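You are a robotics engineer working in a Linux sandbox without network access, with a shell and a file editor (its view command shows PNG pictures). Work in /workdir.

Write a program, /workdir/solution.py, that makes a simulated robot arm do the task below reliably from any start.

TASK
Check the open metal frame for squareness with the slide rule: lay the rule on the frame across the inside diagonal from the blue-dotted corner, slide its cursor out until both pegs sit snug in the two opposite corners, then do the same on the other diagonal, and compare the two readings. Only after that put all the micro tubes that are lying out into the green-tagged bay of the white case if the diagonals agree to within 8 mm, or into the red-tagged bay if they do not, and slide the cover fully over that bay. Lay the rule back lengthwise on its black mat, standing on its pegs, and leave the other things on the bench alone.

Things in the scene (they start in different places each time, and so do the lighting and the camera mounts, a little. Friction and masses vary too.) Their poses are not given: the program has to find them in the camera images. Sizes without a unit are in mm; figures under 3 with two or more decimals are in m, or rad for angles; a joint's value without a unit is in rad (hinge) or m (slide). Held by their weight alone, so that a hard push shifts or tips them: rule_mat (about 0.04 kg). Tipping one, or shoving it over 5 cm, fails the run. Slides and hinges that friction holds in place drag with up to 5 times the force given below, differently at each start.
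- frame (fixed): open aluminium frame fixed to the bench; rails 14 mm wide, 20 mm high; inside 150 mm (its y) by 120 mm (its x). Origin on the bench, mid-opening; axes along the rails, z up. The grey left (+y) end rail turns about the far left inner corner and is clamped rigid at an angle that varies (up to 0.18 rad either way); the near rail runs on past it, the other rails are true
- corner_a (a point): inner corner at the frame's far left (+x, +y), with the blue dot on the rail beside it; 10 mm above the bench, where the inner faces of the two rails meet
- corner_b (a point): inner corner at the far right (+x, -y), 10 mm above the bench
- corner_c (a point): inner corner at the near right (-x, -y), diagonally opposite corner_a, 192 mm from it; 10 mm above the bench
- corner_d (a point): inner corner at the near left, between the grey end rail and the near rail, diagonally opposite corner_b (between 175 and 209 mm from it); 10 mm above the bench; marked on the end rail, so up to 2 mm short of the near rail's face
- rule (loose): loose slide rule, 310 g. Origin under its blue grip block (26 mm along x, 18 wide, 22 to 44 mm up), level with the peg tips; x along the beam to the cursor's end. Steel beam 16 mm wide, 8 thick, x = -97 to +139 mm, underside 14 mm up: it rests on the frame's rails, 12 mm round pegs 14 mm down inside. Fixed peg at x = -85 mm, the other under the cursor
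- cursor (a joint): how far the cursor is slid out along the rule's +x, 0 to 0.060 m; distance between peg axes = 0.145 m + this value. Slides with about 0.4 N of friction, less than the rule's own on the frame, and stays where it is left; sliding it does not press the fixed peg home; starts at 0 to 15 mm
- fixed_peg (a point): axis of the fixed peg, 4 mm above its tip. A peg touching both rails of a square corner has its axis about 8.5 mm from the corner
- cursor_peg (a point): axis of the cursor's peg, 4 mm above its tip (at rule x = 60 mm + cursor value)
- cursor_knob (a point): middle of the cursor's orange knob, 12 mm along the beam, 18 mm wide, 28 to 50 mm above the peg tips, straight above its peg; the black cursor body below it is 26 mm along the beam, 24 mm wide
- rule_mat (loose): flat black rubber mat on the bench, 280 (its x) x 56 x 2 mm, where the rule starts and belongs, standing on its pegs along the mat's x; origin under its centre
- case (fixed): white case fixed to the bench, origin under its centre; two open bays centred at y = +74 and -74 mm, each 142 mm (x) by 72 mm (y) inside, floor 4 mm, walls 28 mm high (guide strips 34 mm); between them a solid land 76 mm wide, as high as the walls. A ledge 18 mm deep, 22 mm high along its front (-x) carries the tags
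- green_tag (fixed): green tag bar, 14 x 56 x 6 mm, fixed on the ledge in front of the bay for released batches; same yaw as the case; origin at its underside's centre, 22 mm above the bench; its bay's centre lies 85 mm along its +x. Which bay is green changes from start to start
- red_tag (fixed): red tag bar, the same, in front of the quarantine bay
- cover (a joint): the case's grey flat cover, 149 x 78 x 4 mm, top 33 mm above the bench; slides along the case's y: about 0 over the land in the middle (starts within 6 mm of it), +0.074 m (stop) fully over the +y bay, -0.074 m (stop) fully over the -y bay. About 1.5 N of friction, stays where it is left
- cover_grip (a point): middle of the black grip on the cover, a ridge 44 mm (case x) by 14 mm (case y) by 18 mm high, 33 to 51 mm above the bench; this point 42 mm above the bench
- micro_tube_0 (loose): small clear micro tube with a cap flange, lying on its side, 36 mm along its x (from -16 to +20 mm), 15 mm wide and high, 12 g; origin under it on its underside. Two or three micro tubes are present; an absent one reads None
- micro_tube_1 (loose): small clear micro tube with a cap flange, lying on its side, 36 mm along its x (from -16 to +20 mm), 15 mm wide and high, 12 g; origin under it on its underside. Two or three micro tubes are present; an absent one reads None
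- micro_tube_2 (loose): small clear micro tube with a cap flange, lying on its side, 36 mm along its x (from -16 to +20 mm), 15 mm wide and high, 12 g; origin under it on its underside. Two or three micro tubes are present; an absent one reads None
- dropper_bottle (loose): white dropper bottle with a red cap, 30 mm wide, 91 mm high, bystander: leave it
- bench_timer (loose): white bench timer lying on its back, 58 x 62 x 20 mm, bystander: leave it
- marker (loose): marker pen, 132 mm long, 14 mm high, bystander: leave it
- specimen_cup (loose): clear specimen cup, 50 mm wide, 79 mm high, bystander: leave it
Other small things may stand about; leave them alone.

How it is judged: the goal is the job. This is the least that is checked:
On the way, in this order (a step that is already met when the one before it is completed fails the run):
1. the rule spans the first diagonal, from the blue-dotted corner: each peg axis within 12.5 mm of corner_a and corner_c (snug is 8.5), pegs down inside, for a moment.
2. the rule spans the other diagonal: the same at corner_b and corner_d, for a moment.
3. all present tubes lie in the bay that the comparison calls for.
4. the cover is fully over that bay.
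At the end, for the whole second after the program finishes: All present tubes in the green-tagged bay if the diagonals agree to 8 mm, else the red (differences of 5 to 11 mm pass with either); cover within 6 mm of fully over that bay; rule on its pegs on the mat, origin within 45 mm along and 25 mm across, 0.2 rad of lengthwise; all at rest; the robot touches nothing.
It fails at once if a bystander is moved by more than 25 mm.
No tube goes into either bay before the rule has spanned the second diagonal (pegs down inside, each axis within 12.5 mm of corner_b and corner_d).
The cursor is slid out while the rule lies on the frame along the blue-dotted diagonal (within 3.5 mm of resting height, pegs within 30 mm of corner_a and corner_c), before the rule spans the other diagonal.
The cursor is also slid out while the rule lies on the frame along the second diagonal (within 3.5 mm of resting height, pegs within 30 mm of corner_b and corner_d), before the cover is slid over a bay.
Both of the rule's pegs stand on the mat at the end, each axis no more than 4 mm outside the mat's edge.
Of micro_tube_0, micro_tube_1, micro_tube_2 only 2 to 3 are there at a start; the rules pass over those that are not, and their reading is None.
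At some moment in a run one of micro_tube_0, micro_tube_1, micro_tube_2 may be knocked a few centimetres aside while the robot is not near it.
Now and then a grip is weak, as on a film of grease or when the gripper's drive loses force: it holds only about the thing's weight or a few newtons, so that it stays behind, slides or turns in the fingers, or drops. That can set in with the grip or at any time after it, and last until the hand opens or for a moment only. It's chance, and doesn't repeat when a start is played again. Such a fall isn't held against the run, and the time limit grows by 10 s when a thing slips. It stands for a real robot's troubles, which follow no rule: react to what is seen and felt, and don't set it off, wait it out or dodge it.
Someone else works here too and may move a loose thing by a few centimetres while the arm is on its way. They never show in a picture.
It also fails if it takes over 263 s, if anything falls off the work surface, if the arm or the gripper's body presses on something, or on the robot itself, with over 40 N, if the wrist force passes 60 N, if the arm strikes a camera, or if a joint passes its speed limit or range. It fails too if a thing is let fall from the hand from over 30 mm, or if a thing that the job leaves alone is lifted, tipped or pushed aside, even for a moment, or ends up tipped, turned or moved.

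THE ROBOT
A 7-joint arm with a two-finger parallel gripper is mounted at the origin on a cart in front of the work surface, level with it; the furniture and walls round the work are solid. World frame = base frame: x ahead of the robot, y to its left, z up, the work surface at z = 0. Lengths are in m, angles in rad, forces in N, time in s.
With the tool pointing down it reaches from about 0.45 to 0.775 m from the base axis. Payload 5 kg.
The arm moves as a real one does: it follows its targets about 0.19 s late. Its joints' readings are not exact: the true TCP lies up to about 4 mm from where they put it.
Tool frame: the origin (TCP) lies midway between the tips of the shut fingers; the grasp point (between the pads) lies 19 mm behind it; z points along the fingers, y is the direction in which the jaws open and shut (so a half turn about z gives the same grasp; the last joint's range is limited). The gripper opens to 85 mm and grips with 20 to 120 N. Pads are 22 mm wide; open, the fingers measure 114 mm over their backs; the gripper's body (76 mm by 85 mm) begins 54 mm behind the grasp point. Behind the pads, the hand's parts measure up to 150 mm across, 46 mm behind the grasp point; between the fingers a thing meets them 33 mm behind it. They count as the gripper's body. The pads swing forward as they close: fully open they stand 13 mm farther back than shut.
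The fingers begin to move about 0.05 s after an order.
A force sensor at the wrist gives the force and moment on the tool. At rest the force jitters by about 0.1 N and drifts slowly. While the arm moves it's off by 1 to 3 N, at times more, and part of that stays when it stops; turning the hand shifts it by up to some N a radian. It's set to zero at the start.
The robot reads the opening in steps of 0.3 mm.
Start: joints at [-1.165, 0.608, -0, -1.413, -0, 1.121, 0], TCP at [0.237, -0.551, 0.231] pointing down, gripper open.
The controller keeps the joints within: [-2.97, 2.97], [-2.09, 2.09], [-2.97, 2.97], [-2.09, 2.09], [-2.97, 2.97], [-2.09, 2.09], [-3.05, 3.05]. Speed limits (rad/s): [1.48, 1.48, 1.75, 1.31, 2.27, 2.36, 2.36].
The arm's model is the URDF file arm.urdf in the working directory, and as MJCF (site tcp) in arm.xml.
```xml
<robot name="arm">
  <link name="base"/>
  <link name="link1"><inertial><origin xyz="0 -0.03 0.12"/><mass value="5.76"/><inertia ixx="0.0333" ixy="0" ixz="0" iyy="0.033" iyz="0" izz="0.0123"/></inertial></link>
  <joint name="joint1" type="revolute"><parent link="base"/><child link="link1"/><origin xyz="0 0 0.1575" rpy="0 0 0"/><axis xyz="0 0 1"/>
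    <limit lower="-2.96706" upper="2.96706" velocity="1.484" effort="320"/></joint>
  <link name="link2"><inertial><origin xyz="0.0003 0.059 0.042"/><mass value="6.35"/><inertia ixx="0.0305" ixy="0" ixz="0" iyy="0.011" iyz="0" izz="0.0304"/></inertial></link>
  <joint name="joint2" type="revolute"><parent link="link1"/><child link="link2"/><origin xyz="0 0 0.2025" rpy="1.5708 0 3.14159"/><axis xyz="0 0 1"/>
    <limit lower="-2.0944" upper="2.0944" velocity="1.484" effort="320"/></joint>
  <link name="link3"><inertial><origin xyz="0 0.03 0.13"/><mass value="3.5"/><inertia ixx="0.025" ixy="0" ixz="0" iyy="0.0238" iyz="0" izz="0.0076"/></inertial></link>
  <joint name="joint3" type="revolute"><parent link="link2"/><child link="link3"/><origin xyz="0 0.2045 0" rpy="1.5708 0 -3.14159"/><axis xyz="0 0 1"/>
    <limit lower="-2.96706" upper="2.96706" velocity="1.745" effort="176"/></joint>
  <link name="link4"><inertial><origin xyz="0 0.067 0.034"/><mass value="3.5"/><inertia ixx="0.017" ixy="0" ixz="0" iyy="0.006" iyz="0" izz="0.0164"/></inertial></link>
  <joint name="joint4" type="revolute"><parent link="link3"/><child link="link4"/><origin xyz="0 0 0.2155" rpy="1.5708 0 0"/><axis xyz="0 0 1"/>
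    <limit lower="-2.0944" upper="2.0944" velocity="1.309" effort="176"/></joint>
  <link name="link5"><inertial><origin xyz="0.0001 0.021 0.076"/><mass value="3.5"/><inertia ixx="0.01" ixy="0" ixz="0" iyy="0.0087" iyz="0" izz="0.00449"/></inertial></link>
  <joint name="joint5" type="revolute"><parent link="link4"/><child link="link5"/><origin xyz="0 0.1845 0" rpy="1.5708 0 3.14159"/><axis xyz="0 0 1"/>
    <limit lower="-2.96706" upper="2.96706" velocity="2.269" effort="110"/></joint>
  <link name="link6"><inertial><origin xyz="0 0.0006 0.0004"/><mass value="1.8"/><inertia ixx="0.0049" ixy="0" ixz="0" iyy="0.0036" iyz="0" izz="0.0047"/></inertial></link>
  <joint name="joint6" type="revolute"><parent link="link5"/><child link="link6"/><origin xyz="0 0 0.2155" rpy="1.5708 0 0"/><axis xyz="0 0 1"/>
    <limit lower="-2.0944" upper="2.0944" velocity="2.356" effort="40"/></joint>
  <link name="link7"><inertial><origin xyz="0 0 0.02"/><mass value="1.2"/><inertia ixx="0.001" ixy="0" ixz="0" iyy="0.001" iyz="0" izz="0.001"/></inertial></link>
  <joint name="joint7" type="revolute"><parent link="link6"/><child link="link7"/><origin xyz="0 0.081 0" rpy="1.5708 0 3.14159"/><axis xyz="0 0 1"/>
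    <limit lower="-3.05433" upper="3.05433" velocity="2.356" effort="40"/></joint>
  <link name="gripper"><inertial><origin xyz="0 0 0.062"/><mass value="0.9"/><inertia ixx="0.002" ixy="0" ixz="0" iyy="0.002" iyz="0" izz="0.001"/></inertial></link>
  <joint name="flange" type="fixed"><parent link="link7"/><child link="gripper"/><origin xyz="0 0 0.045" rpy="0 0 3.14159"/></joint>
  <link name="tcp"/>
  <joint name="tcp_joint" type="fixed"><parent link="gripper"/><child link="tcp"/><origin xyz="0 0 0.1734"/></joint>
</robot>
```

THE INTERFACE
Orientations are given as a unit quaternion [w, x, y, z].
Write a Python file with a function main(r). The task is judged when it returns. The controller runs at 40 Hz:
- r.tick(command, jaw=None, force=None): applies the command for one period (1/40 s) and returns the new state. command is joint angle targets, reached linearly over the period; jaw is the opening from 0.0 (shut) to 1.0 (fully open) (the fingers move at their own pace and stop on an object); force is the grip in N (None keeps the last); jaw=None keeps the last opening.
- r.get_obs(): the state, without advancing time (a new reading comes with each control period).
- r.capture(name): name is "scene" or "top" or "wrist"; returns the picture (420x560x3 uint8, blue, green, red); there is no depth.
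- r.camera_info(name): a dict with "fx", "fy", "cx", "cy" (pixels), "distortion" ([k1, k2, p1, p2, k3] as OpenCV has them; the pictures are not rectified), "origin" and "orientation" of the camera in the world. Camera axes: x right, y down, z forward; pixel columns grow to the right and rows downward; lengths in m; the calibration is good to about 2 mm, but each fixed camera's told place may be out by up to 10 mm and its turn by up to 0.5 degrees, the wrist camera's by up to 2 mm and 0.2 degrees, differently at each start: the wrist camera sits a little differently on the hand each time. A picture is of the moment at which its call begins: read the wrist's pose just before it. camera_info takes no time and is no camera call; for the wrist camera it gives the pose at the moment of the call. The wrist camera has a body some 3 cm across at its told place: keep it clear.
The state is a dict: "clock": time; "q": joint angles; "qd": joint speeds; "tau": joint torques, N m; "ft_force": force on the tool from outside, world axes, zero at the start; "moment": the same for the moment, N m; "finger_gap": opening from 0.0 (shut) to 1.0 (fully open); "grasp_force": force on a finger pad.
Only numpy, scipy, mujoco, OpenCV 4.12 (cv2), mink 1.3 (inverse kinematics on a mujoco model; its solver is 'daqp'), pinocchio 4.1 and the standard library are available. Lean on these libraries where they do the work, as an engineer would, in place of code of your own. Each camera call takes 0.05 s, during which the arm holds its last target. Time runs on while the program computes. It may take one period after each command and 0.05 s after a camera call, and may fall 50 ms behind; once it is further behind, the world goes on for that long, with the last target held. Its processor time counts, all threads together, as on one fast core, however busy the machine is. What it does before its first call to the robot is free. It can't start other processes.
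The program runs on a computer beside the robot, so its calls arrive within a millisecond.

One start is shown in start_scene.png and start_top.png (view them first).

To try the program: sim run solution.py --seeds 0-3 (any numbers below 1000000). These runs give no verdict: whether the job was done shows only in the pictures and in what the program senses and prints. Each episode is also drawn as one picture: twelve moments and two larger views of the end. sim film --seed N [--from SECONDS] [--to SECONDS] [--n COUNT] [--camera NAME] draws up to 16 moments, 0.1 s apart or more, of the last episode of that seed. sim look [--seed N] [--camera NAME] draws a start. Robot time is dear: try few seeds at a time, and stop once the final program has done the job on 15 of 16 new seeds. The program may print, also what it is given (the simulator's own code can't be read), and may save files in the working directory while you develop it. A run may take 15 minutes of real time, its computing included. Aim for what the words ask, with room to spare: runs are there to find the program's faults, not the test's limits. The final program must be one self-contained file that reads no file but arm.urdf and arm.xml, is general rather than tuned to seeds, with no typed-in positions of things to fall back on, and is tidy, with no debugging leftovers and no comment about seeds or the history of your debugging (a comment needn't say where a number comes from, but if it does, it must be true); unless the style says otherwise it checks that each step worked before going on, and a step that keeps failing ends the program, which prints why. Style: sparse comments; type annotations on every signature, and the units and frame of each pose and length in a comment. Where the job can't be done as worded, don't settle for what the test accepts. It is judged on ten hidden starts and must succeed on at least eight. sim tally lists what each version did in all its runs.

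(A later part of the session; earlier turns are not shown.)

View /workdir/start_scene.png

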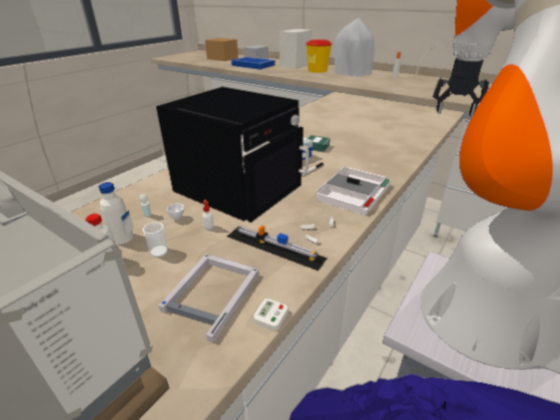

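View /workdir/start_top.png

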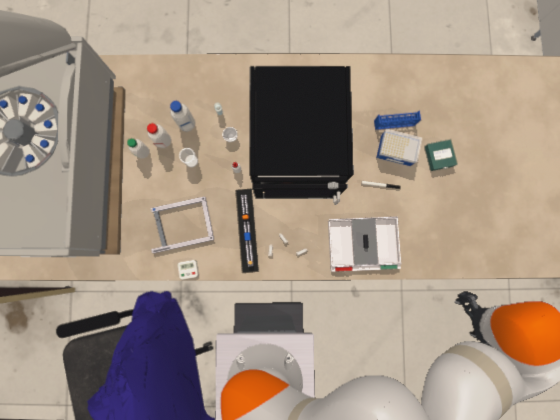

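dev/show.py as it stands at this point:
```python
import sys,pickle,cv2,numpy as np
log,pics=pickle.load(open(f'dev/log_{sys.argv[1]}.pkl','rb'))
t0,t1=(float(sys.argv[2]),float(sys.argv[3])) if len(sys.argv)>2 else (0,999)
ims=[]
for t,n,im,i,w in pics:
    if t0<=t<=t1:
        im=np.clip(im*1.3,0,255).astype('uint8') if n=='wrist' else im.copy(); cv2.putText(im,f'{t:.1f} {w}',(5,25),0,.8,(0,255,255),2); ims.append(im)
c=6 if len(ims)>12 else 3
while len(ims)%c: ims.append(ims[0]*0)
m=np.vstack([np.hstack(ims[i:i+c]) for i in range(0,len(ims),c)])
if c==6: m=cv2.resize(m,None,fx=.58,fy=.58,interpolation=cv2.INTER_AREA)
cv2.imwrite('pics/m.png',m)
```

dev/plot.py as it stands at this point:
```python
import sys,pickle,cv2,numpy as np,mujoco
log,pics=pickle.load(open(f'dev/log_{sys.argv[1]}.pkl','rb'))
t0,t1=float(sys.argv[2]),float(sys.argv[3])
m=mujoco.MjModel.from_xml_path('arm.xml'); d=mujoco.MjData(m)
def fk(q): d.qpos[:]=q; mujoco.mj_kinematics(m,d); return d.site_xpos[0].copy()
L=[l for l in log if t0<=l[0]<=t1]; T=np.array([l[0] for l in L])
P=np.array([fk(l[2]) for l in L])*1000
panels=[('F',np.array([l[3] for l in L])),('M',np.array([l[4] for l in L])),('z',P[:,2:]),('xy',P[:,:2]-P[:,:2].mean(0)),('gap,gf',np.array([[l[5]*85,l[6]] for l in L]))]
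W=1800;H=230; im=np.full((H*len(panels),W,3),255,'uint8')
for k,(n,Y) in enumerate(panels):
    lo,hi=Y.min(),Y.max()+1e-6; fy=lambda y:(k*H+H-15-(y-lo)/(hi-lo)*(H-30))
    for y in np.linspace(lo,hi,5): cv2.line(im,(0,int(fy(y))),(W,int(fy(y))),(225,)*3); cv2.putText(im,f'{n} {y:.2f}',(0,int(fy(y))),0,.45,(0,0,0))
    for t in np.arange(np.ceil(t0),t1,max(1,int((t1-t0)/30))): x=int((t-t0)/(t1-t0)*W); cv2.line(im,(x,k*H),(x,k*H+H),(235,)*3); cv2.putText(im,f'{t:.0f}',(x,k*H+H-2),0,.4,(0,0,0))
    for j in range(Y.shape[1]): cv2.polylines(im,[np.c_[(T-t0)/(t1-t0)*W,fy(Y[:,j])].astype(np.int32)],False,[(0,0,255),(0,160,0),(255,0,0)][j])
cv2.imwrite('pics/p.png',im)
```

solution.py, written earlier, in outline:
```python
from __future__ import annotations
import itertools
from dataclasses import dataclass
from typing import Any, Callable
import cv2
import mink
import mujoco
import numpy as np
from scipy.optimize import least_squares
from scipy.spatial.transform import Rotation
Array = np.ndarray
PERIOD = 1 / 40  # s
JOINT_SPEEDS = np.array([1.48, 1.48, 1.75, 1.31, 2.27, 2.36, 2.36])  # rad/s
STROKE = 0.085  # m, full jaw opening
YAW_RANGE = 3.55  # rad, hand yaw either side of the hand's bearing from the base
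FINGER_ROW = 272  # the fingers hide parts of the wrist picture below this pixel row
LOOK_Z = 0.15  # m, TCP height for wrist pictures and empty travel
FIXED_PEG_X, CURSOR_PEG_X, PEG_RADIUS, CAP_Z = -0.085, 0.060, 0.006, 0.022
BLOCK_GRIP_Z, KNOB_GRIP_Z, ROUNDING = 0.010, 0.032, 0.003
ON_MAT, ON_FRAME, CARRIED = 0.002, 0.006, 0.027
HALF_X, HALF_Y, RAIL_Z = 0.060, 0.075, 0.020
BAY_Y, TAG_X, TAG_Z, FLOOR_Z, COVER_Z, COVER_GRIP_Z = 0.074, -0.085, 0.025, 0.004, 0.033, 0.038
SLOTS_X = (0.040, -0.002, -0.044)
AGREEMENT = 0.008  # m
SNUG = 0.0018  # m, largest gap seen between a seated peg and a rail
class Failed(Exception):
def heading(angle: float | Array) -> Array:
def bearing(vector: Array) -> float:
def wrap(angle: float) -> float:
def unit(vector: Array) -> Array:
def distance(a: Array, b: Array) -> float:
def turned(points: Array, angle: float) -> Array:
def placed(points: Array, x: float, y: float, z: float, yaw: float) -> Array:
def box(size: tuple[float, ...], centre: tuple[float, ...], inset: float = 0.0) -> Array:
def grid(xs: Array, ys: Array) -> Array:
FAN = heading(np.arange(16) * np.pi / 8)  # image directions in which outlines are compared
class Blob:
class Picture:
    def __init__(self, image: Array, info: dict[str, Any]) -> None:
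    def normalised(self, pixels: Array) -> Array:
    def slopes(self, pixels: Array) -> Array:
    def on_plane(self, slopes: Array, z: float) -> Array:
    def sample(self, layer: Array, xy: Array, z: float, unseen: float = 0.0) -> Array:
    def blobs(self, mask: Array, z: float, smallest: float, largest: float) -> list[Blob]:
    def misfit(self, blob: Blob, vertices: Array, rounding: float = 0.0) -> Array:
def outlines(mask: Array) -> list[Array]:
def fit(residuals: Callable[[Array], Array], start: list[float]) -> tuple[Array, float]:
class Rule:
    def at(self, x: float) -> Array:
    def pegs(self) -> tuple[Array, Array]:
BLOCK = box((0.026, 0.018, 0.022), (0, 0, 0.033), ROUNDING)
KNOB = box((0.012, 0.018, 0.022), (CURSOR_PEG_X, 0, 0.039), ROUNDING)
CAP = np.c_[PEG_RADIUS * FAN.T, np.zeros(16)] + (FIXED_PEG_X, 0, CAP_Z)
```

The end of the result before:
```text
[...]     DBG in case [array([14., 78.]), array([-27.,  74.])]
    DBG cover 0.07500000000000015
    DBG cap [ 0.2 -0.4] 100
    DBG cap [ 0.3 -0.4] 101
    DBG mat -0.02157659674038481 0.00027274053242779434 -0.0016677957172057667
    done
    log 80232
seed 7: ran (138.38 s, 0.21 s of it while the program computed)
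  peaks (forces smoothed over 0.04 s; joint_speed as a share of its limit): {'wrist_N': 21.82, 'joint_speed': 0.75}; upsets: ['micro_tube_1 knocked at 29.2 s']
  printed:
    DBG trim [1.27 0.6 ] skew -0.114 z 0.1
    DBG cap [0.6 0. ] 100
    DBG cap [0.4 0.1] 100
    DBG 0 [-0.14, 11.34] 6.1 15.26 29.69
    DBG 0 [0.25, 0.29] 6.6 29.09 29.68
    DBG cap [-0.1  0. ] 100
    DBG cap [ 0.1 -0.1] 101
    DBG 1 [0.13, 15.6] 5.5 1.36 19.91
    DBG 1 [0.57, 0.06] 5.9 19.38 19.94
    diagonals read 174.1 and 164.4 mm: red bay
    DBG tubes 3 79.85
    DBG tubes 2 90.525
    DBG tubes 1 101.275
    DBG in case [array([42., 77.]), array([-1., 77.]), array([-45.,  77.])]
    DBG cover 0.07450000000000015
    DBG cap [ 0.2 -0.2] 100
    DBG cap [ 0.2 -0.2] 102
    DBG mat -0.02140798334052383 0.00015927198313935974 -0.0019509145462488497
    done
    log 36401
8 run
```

```bash
cd /workdir; python dev/show.py 31043 128 137; cp pics/m.png pics/a.png; python dev/plot.py 63361 44 56; cp pics/p.png pics/b.png; python dev/plot.py 80232 82 117;  python dev/show.py 80232 80 120
```

View /workdir/pics/a.png

View /workdir/pics/b.png

View /workdir/pics/p.png

View /workdir/pics/m.png

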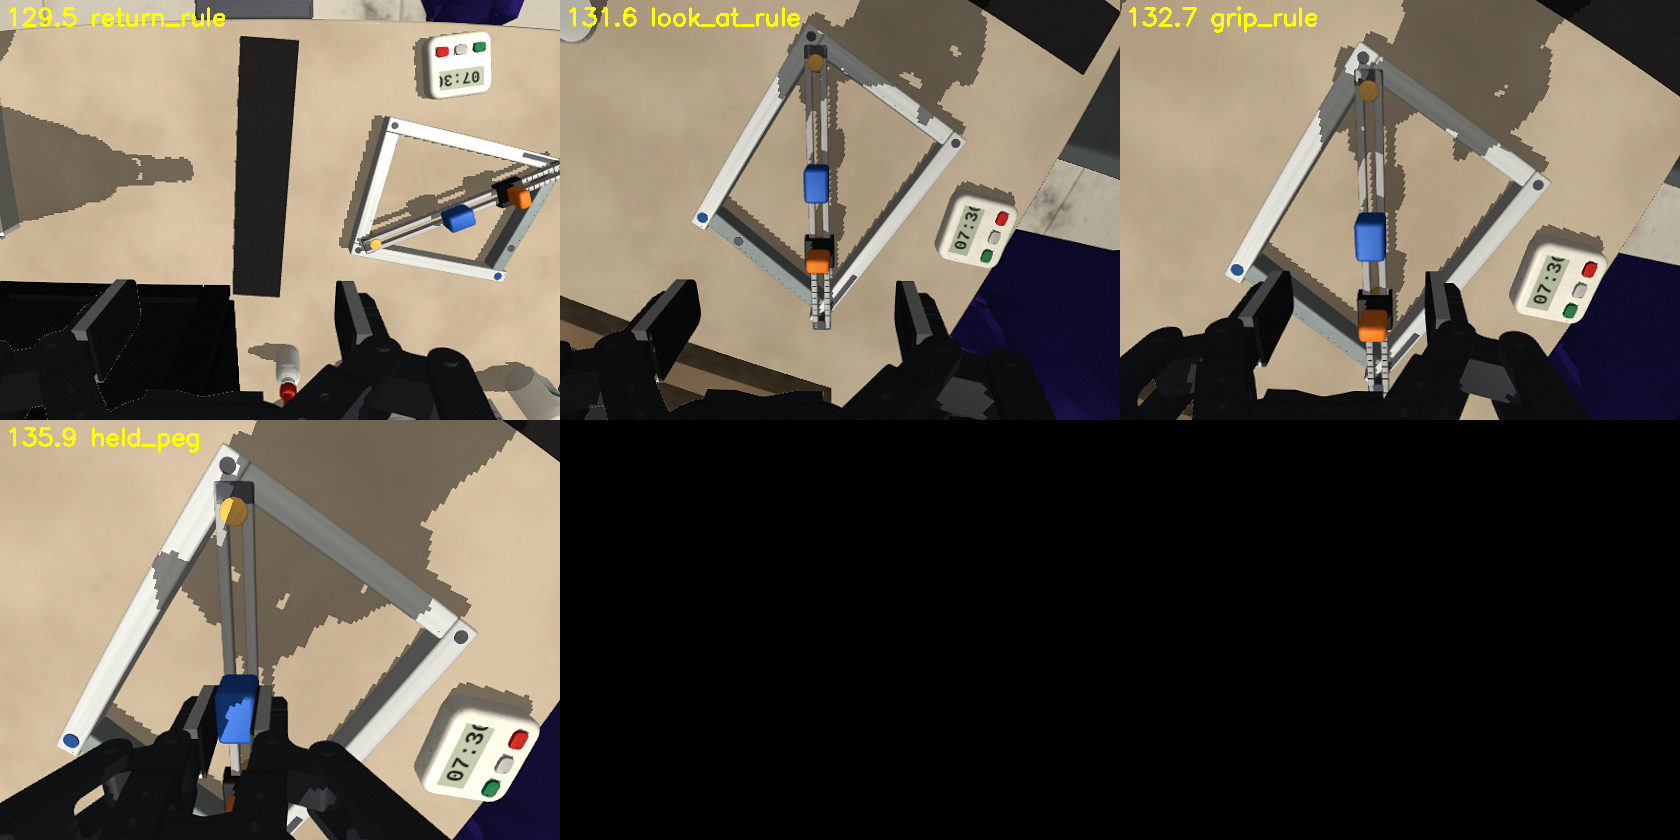

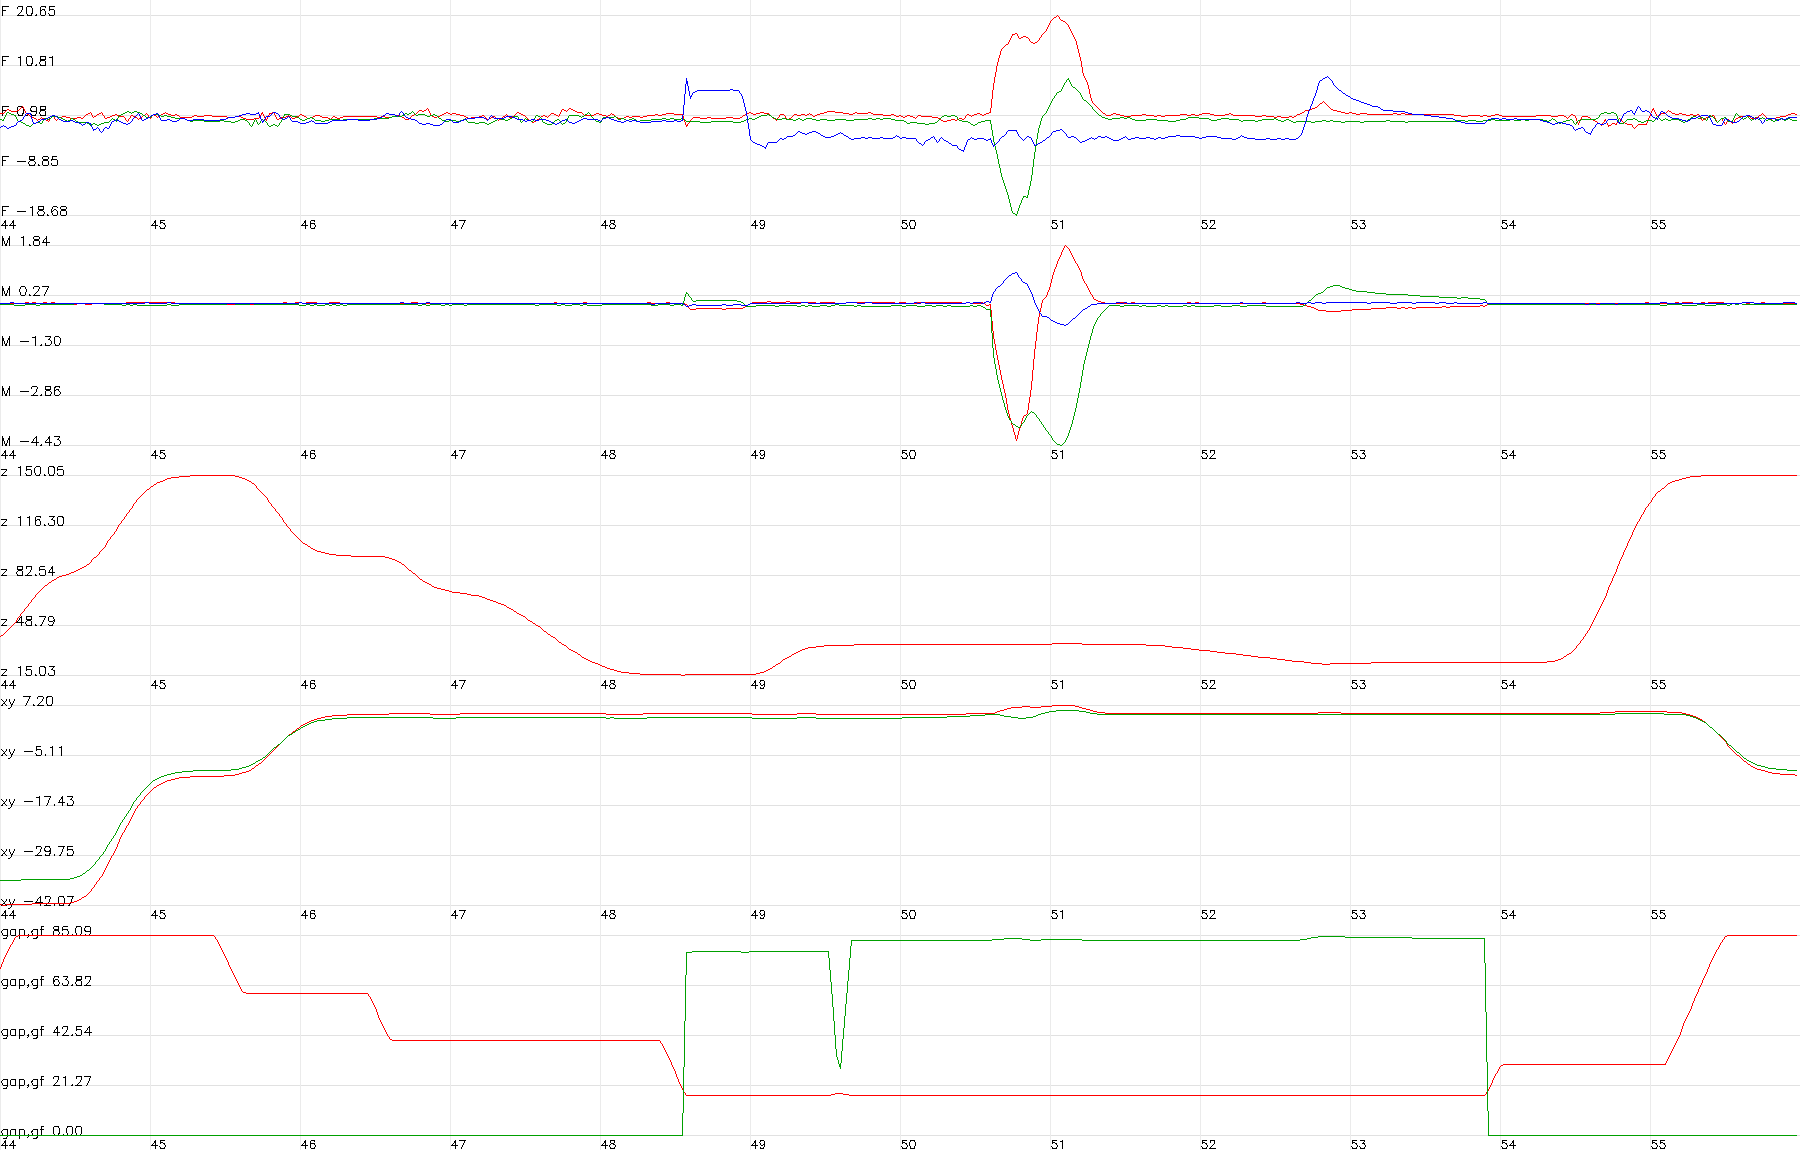

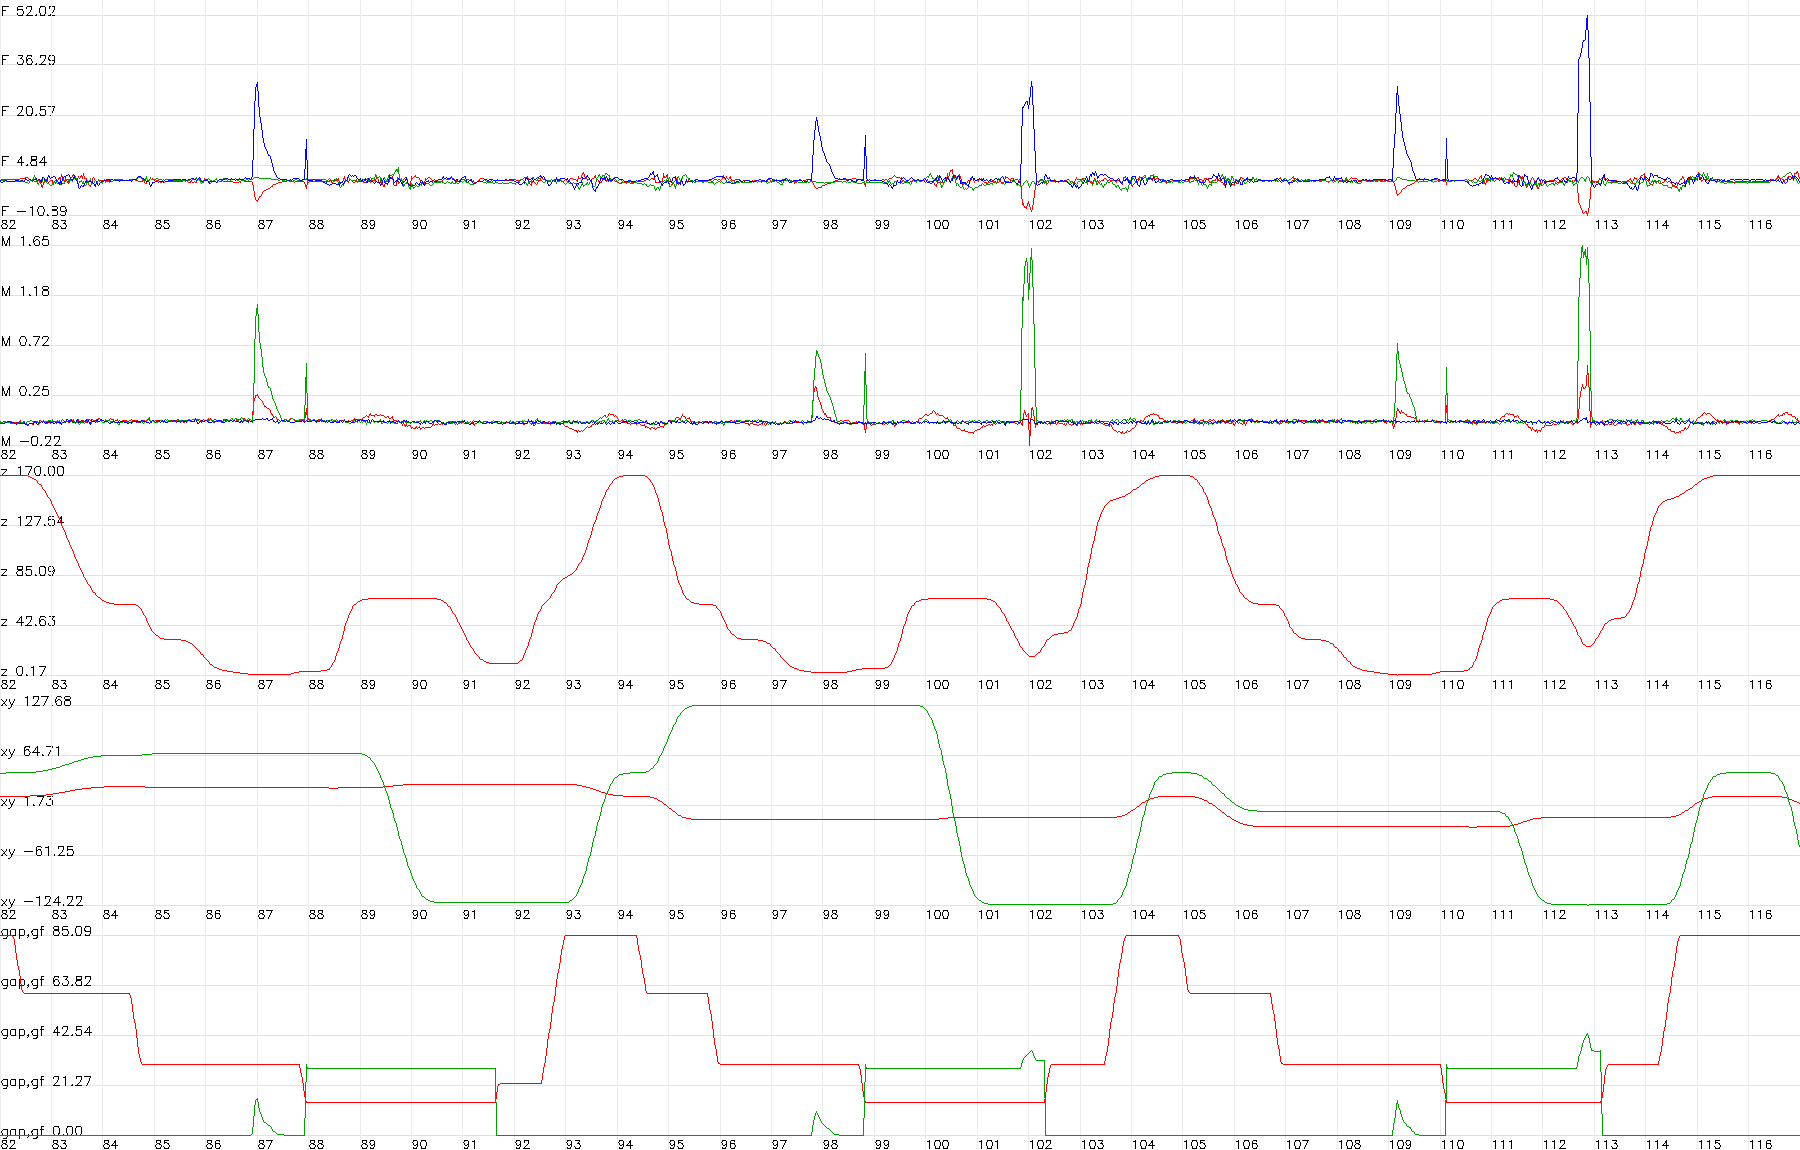

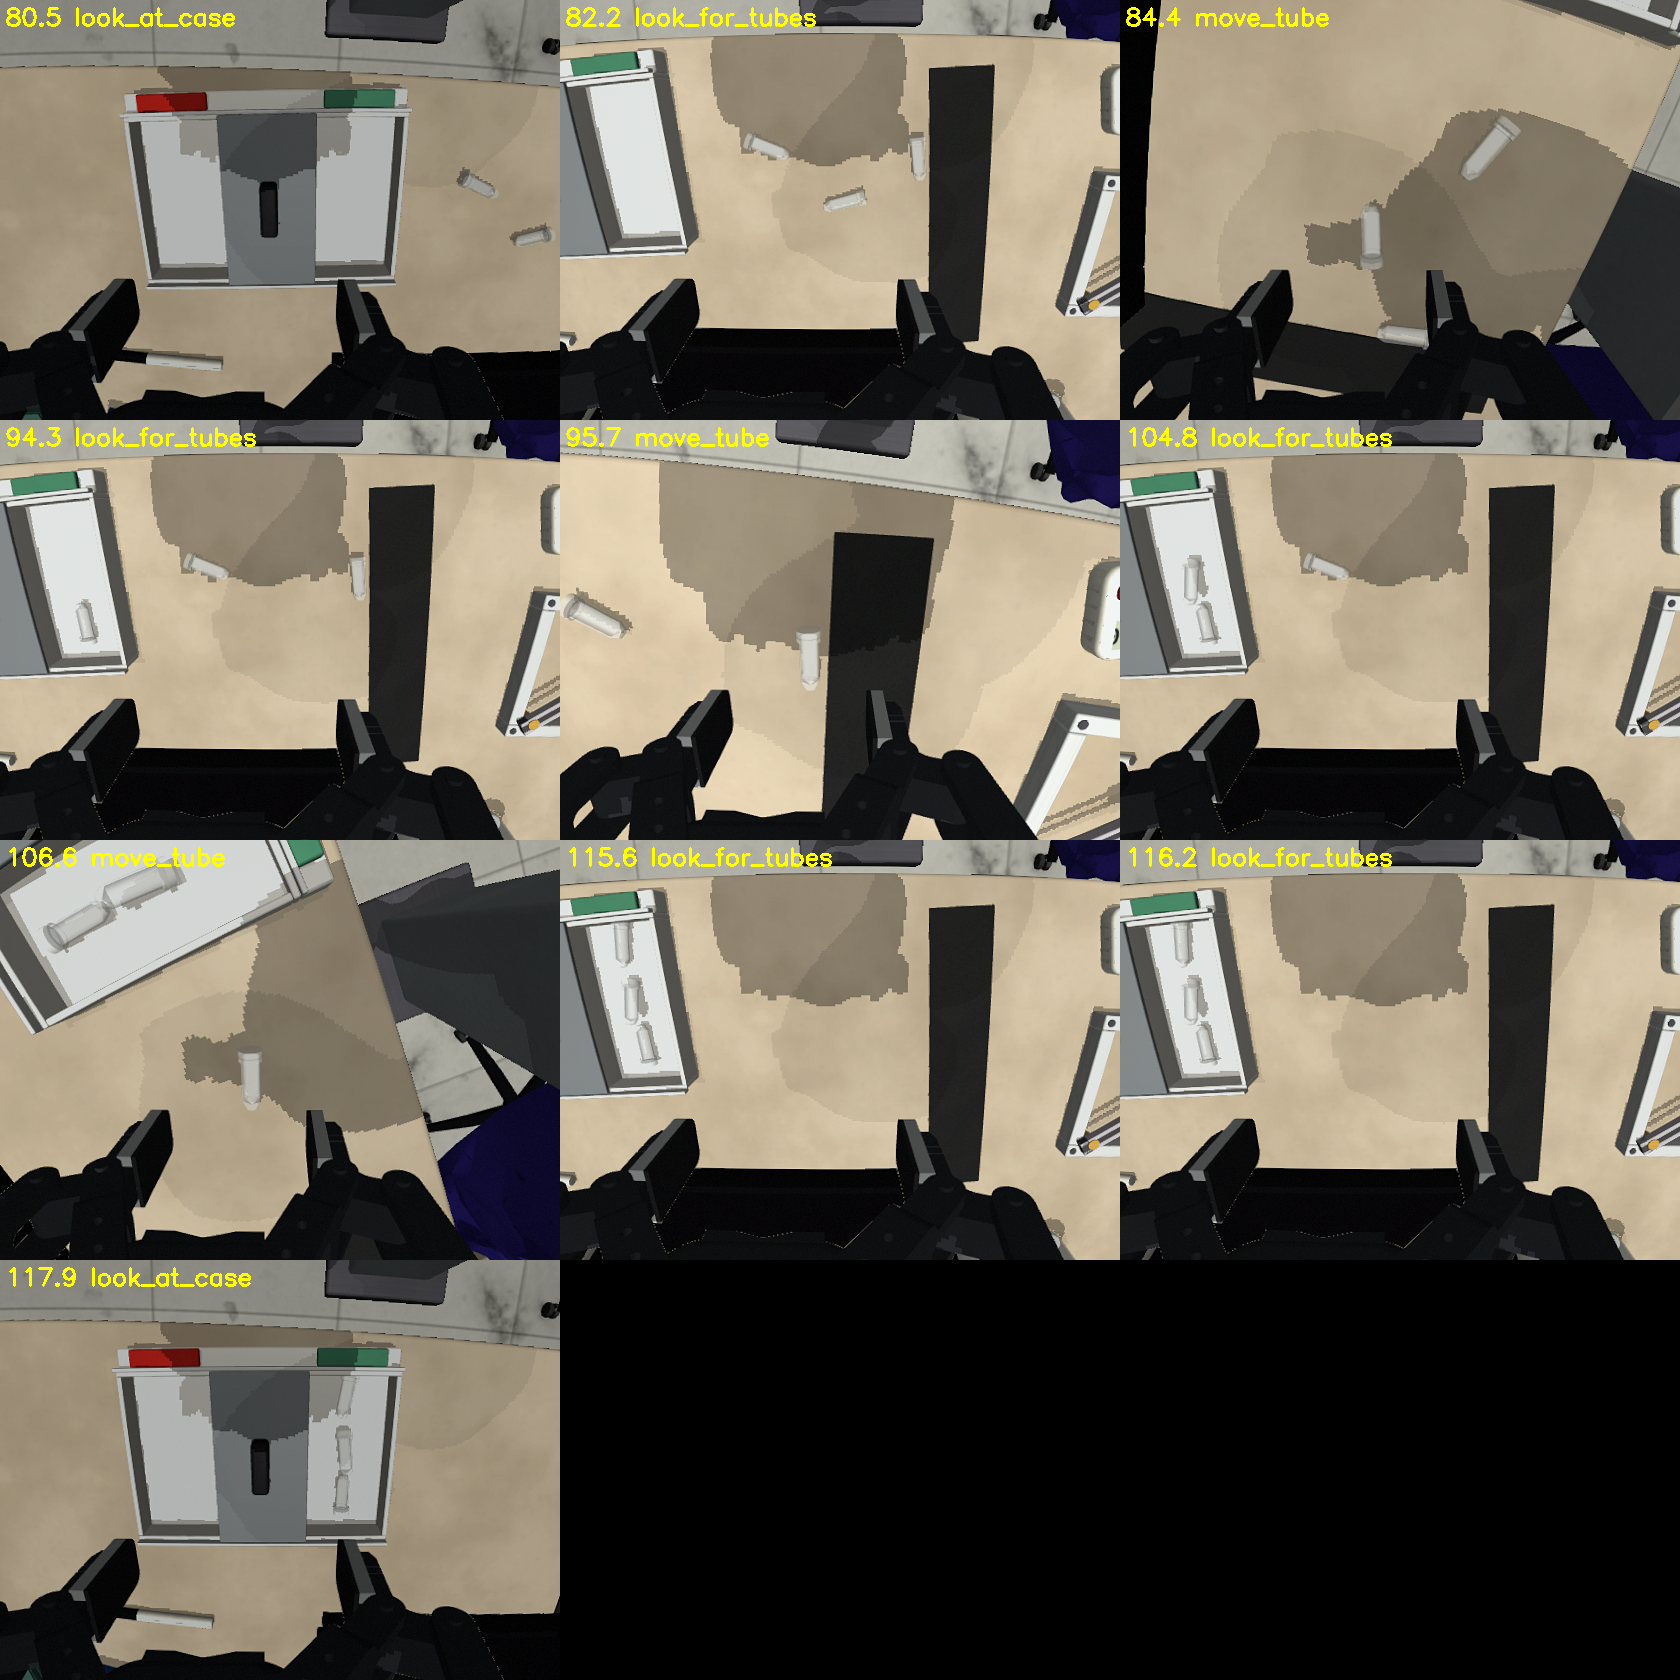

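```bash
cd /workdir; cat > dev/t5.py <<'E'
import sys,pickle,glob,time,numpy as np,mujoco
np.set_printoptions(suppress=True,linewidth=200,precision=2)
sys.path.insert(0,'.'); from solution import *
m=mujoco.MjModel.from_xml_path('arm.xml'); d=mujoco.MjData(m)
def fk(q): d.qpos[:]=q; mujoco.mj_kinematics(m,d); return d.site_xpos[0].copy()*1000
log,pics=pickle.load(open('dev/log_80232.pkl','rb'))
for a,b in ((86.7,87.3),(101.5,102.2),(112.3,112.9)):
  for l in log:
    if a<l[0]<b: print(round(l[0],3),fk(l[1])[2].round(2),fk(l[2]),l[3])
  print()
for f in sorted(glob.glob('dev/log_*.pkl')):
  log,pics=pickle.load(open(f,'rb')); g=np.array([l[6] for l in log]); j=np.array([l[7] for l in log]); 
  print(f,[(round(log[i][0],2),round(g[i-1]),round(g[i])) for i in range(1,len(g)) if j[i]==0 and g[i]<.85*g[i-1] and g[i-1]>10])
log,pics=pickle.load(open('dev/log_31043.pkl','rb'))
for l in log:
    if 134.4<l[0]<137.5 and int(l[0]*40)%3==0: print(round(l[0],3),fk(l[2]),l[3],l[4],round(l[5]*85,1),round(l[6]))
E
python dev/t5.py; python dev/show.py 33258 126 130
```

View /workdir/pics/m.png

```text
86.725 0.42 [466.72 -45.64   1.55] [-0.08 -0.07  0.37]
86.75 0.27 [466.72 -45.64   1.4 ] [-0.25 -0.08  0.53]
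86.775 0.12 [466.72 -45.65   1.24] [-0.34 -0.09  0.92]
86.8 -0.03 [466.72 -45.64   1.09] [-0.21  0.26  0.74]
86.825 -0.18 [466.72 -45.64   0.94] [-0.38  0.09  0.58]
86.85 -0.33 [466.72 -45.65   0.79] [-0.31  0.24  0.71]
86.875 -0.48 [466.72 -45.65   0.64] [-0.31  0.37  0.3 ]
86.9 -0.63 [466.72 -45.65   0.49] [-0.73  0.28  1.35]
86.925 -0.78 [466.76 -45.64   0.37] [-2.13  0.71 11.39]
86.95 0.37 [466.8  -45.64   0.3 ] [-4.44  0.81 20.57]
86.975 0.37 [466.81 -45.64   0.25] [-6.08  1.02 29.  ]
87.0 0.37 [466.83 -45.63   0.25] [-6.57  1.02 30.84]
87.025 0.37 [466.83 -45.63   0.28] [-5.94  0.91 25.55]
87.05 0.37 [466.81 -45.63   0.31] [-5.09  0.65 20.81]
87.075 0.37 [466.79 -45.63   0.34] [-4.65  0.67 17.33]
87.1 0.37 [466.78 -45.63   0.36] [-3.97  0.67 14.54]
87.125 0.37 [466.78 -45.63   0.37] [-3.59  0.63 12.59]
87.15 0.37 [466.77 -45.63   0.39] [-3.14  0.58 11.12]
87.175 0.37 [466.76 -45.63   0.4 ] [-2.89  0.55  9.78]
87.2 0.37 [466.75 -45.63   0.41] [-2.76  0.51  8.77]
87.225 0.57 [466.74 -45.64   0.42] [-2.54  0.5   7.88]
87.25 0.57 [466.74 -45.64   0.42] [-2.35  0.44  7.45]
87.275 0.57 [466.73 -45.64   0.44] [-2.03  0.35  6.35]

101.525 35.96 [ 429.58 -236.02   51.57] [-0.49 -1.35  0.37]
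101.55 33.6 [ 429.58 -236.03   49.64] [ 1.1  -0.93 -0.66]
101.575 31.29 [ 429.55 -236.02   47.58] [ 0.9  -0.36 -0.71]
101.6 29.04 [ 429.56 -236.03   45.51] [ 0.99 -0.25 -0.74]
101.625 26.87 [ 429.57 -236.04   43.38] [ 0.36 -0.7  -0.63]
101.65 24.81 [ 429.58 -236.04   41.2 ] [ 0.04 -0.78 -0.61]
101.675 22.86 [ 429.58 -236.04   39.  ] [ 0.57 -0.07 -0.79]
101.7 21.05 [ 429.58 -236.04   36.79] [ 0.67 -0.26  0.01]
101.725 19.39 [ 429.57 -236.04   34.59] [-0.02  0.12 -0.3 ]
101.75 17.88 [ 429.56 -236.04   32.43] [ 0.38 -0.56 -0.52]
101.775 16.54 [ 429.56 -236.03   30.32] [ 0.37 -1.56 -1.4 ]
101.8 15.37 [ 429.54 -236.03   28.28] [-0.08 -1.31 -0.28]
101.825 14.38 [ 429.54 -236.02   26.33] [ 0.32 -1.74 -0.26]
101.85 13.56 [ 429.57 -236.04   24.54] [-0.12 -1.93 -1.05]
101.875 12.91 [ 429.47 -236.03   22.84] [-7.66 -1.6  22.82]
101.9 12.91 [ 429.38 -236.09   21.34] [-7.35 -1.28 23.02]
101.925 13.56 [ 429.35 -236.14   19.94] [-8.5  -0.66 23.47]
101.95 14.38 [ 429.34 -236.16   18.68] [-8.92 -0.04 24.7 ]
101.975 15.37 [ 429.29 -236.16   17.6 ] [-7.6  -0.4  24.69]
102.0 16.54 [ 429.25 -236.16   16.78] [-6.75 -1.4  22.76]
102.025 17.88 [ 429.28 -236.18   16.26] [-8.02 -2.29 24.65]
102.05 19.39 [ 429.26 -236.17   16.  ] [-9.91 -0.59 31.14]
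102.075 21.05 [ 429.25 -236.18   16.04] [-8.99 -0.23 28.21]
102.1 22.86 [ 429.25 -236.18   16.29] [-6.8  -0.38 19.35]
102.125 24.81 [ 429.3  -236.16   16.71] [-1.76 -1.15  5.92]
102.15 26.87 [ 429.38 -236.1    17.3 ] [ 0.06 -0.72 -1.06]
102.175 29.04 [ 429.42 -236.04   18.14] [-0.46 -0.43 -1.57]

112.325 50.76 [ 429.53 -235.88   60.84] [-0.45 -0.8   0.02]
112.35 48.69 [ 429.54 -235.92   59.78] [-0.11 -0.73 -0.46]
112.375 46.52 [ 429.55 -235.95   58.58] [ 0.51 -0.52 -0.28]
112.4 44.28 [ 429.55 -235.97   57.23] [ 0.44 -1.02  0.49]
112.425 41.97 [ 429.56 -235.99   55.75] [ 0.76 -1.48 -0.25]
112.45 39.63 [ 429.57 -236.01   54.14] [ 0.52 -0.48 -0.66]
112.475 37.27 [ 429.57 -236.02   52.4 ] [-0.21 -0.7   0.33]
112.5 34.91 [ 429.58 -236.03   50.56] [0.27 0.17 1.26]
112.525 32.57 [ 429.57 -236.03   48.61] [-0.3  -0.08  0.63]
112.55 30.27 [ 429.55 -236.02   46.54] [-0.28 -0.3   0.66]
112.575 28.03 [ 429.56 -236.04   44.47] [ 0.12 -0.71  0.98]
112.6 25.86 [ 429.57 -236.04   42.34] [-0.78 -1.66  0.95]
112.625 23.78 [ 429.58 -236.04   40.17] [ 0.32 -1.04  0.48]
112.65 21.82 [ 429.58 -236.04   37.96] [-0.53 -0.91 -0.13]
112.675 19.97 [ 429.58 -236.04   35.76] [-1.4  -0.08  4.5 ]
112.7 18.26 [ 429.64 -236.11   33.71] [-6.69 -0.81 37.69]
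112.725 18.26 [ 429.68 -236.23   31.77] [-8.32  0.62 39.27]
112.75 19.97 [ 429.67 -236.29   29.79] [-8.85  0.94 40.59]
112.775 21.82 [ 429.65 -236.31   27.89] [-9.87  0.97 42.82]
112.8 23.78 [ 429.66 -236.34   26.29] [-10.3    0.75  43.91]
112.825 25.86 [ 429.66 -236.34   25.05] [-9.83 -0.4  44.38]
112.85 28.03 [ 429.67 -236.34   24.32] [-9.65  1.01 49.95]
112.875 30.27 [ 429.68 -236.37   24.1 ] [-10.89   1.1   52.02]

dev/log_20119.pkl []
dev/log_31043.pkl [(135.11, 78, 44), (135.13, 44, 31)]
dev/log_33258.pkl []
dev/log_36401.pkl []
dev/log_63361.pkl [(49.55, 78, 58), (49.58, 58, 34), (49.6, 34, 28), (102.4, 28, 19), (102.42, 19, 9), (115.92, 28, 19), (115.95, 19, 9)]
dev/log_78891.pkl []
dev/log_80232.pkl []
dev/log_84966.pkl []
134.408 [510.16 267.12  18.9 ] [ 0.1  -0.   -0.37] [0.01 0.01 0.01] 40.1 0
134.483 [510.16 267.12  17.61] [-0.19 -0.52 -0.3 ] [ 0.02 -0.01  0.  ] 40.1 0
134.558 [510.17 267.12  16.93] [ 0.32  0.11 -0.09] [ 0.01 -0.    0.01] 40.1 0
134.633 [510.18 267.12  16.6 ] [0.27 0.3  0.08] [ 0. -0. -0.] 40.1 0
134.708 [510.19 267.13  16.45] [ 0.37  0.29 -0.03] [-0.    0.01  0.01] 37.6 0
134.783 [510.2  267.13  16.39] [ 0.17  0.3  -0.13] [ 0.01 -0.01  0.01] 26.7 0
134.858 [510.21 267.14  16.4 ] [-0.11  0.31  8.65] [-0.07  0.2   0.01] 16.9 78
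134.933 [510.3  267.18  16.49] [-0.38 -0.23  5.63] [-0.07  0.12 -0.  ] 16.9 78
135.008 [510.3  267.18  16.49] [-0.35 -0.28  5.71] [-0.07  0.13 -0.01] 16.9 78
135.083 [510.29 267.18  16.49] [-0.55 -0.35  5.77] [-0.07  0.13 -0.01] 16.9 78
135.158 [510.27 267.17  16.4 ] [0.46 0.18 1.42] [ 0.03 -0.05 -0.01] 17.7 27
135.233 [510.26 267.16  16.4 ] [0.68 0.24 0.45] [ 0.06 -0.09 -0.01] 17.7 24
135.308 [510.14 267.11  16.79] [ 0.29  0.03 -2.29] [ 0.03 -0.06 -0.01] 17.7 24
135.383 [510.08 267.07  18.91] [ 0.18 -0.35 -2.38] [ 0.03 -0.08 -0.  ] 17.7 22
135.458 [510.09 267.08  23.14] [ 0.27 -0.17 -1.99] [-0.01  0.02 -0.02] 17.7 19
135.533 [510.15 267.11  28.21] [-0.21  0.4  -1.52] [-0.    0.04 -0.01] 17.7 16
135.608 [510.23 267.15  32.22] [-0.08  0.23 -1.32] [-0.01  0.03 -0.  ] 17.5 23
135.683 [510.23 267.15  34.49] [ 0.26  0.15 -1.9 ] [ 0.01 -0.02  0.01] 17.5 24
135.758 [510.22 267.15  35.6 ] [ 0.62  0.19 -1.71] [ 0.03 -0.06 -0.01] 17.2 24
135.833 [510.21 267.13  36.12] [ 0.15  0.44 -1.84] [ 0.04 -0.07 -0.01] 17.2 24
135.983 [510.15 267.11  36.44] [ 0.07  0.25 -3.3 ] [ 0.02 -0.03 -0.02] 17.2 24
136.058 [510.12 267.09  36.46] [-0.02  0.38 -3.16] [ 0.01 -0.02 -0.01] 17.2 24
136.133 [510.11 267.09  36.48] [-0.1   0.24 -3.26] [ 0.   -0.03  0.01] 17.2 24
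136.208 [510.11 267.09  36.49] [-0.08  0.14 -3.36] [ 0.01 -0.02 -0.02] 17.2 24
136.283 [510.11 267.09  36.49] [-0.09  0.15 -3.44] [ 0.01 -0.03 -0.01] 17.2 24
136.358 [510.11 267.09  36.49] [-0.04  0.17 -3.4 ] [ 0.   -0.03 -0.01] 17.2 24
136.433 [510.13 267.1   36.45] [ 0.03  0.07 -3.13] [-0.   -0.02  0.01] 17.2 24
136.508 [510.2  267.13  36.27] [-2.38 -1.12 11.83] [-0.24  0.46 -0.  ] 17.2 25
136.583 [510.33 267.2   36.24] [-3.63 -1.6  16.67] [-0.4   0.75  0.01] 17.2 26
136.658 [510.28 267.18  36.31] [-2.14 -0.93  8.83] [-0.23  0.42  0.01] 17.2 25
136.733 [510.27 267.17  36.34] [-1.02 -0.39  4.7 ] [-0.08  0.2   0.01] 17.2 25
136.808 [510.26 267.17  36.36] [-0.54  0.04  2.64] [-0.03  0.06 -0.  ] 17.2 24
136.883 [510.24 267.16  36.39] [-0.02  0.56 -0.5 ] [ 0.05 -0.07 -0.01] 17.2 24
136.958 [510.2  267.14  36.41] [ 0.04  0.51 -1.96] [ 0.05 -0.07 -0.01] 17.2 24
137.033 [510.16 267.11  36.42] [ 0.01  0.31 -2.55] [ 0.01 -0.04  0.  ] 17.2 24
137.108 [510.13 267.1   36.43] [-0.14  0.38  0.08] [ 0.01 -0.    0.  ] 19.6 0
137.183 [510.19 267.13  36.5 ] [-0.02  0.25 -0.08] [ 0.01 -0.01 -0.01] 29.5 0
137.258 [510.2  267.13  36.52] [-0.05  0.25 -0.21] [ 0.   -0.01  0.  ] 30.0 0
137.333 [510.19 267.14  36.52] [ 0.01  0.25 -0.24] [ 0.02 -0.01  0.  ] 30.0 0
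137.408 [510.2  267.14  36.53] [-0.12  0.36 -0.25] [ 0.01  0.   -0.01] 30.0 0
137.483 [510.18 267.13  36.66] [-0.46  0.48 -0.66] [ 0.01 -0.01  0.01] 30.0 0
```

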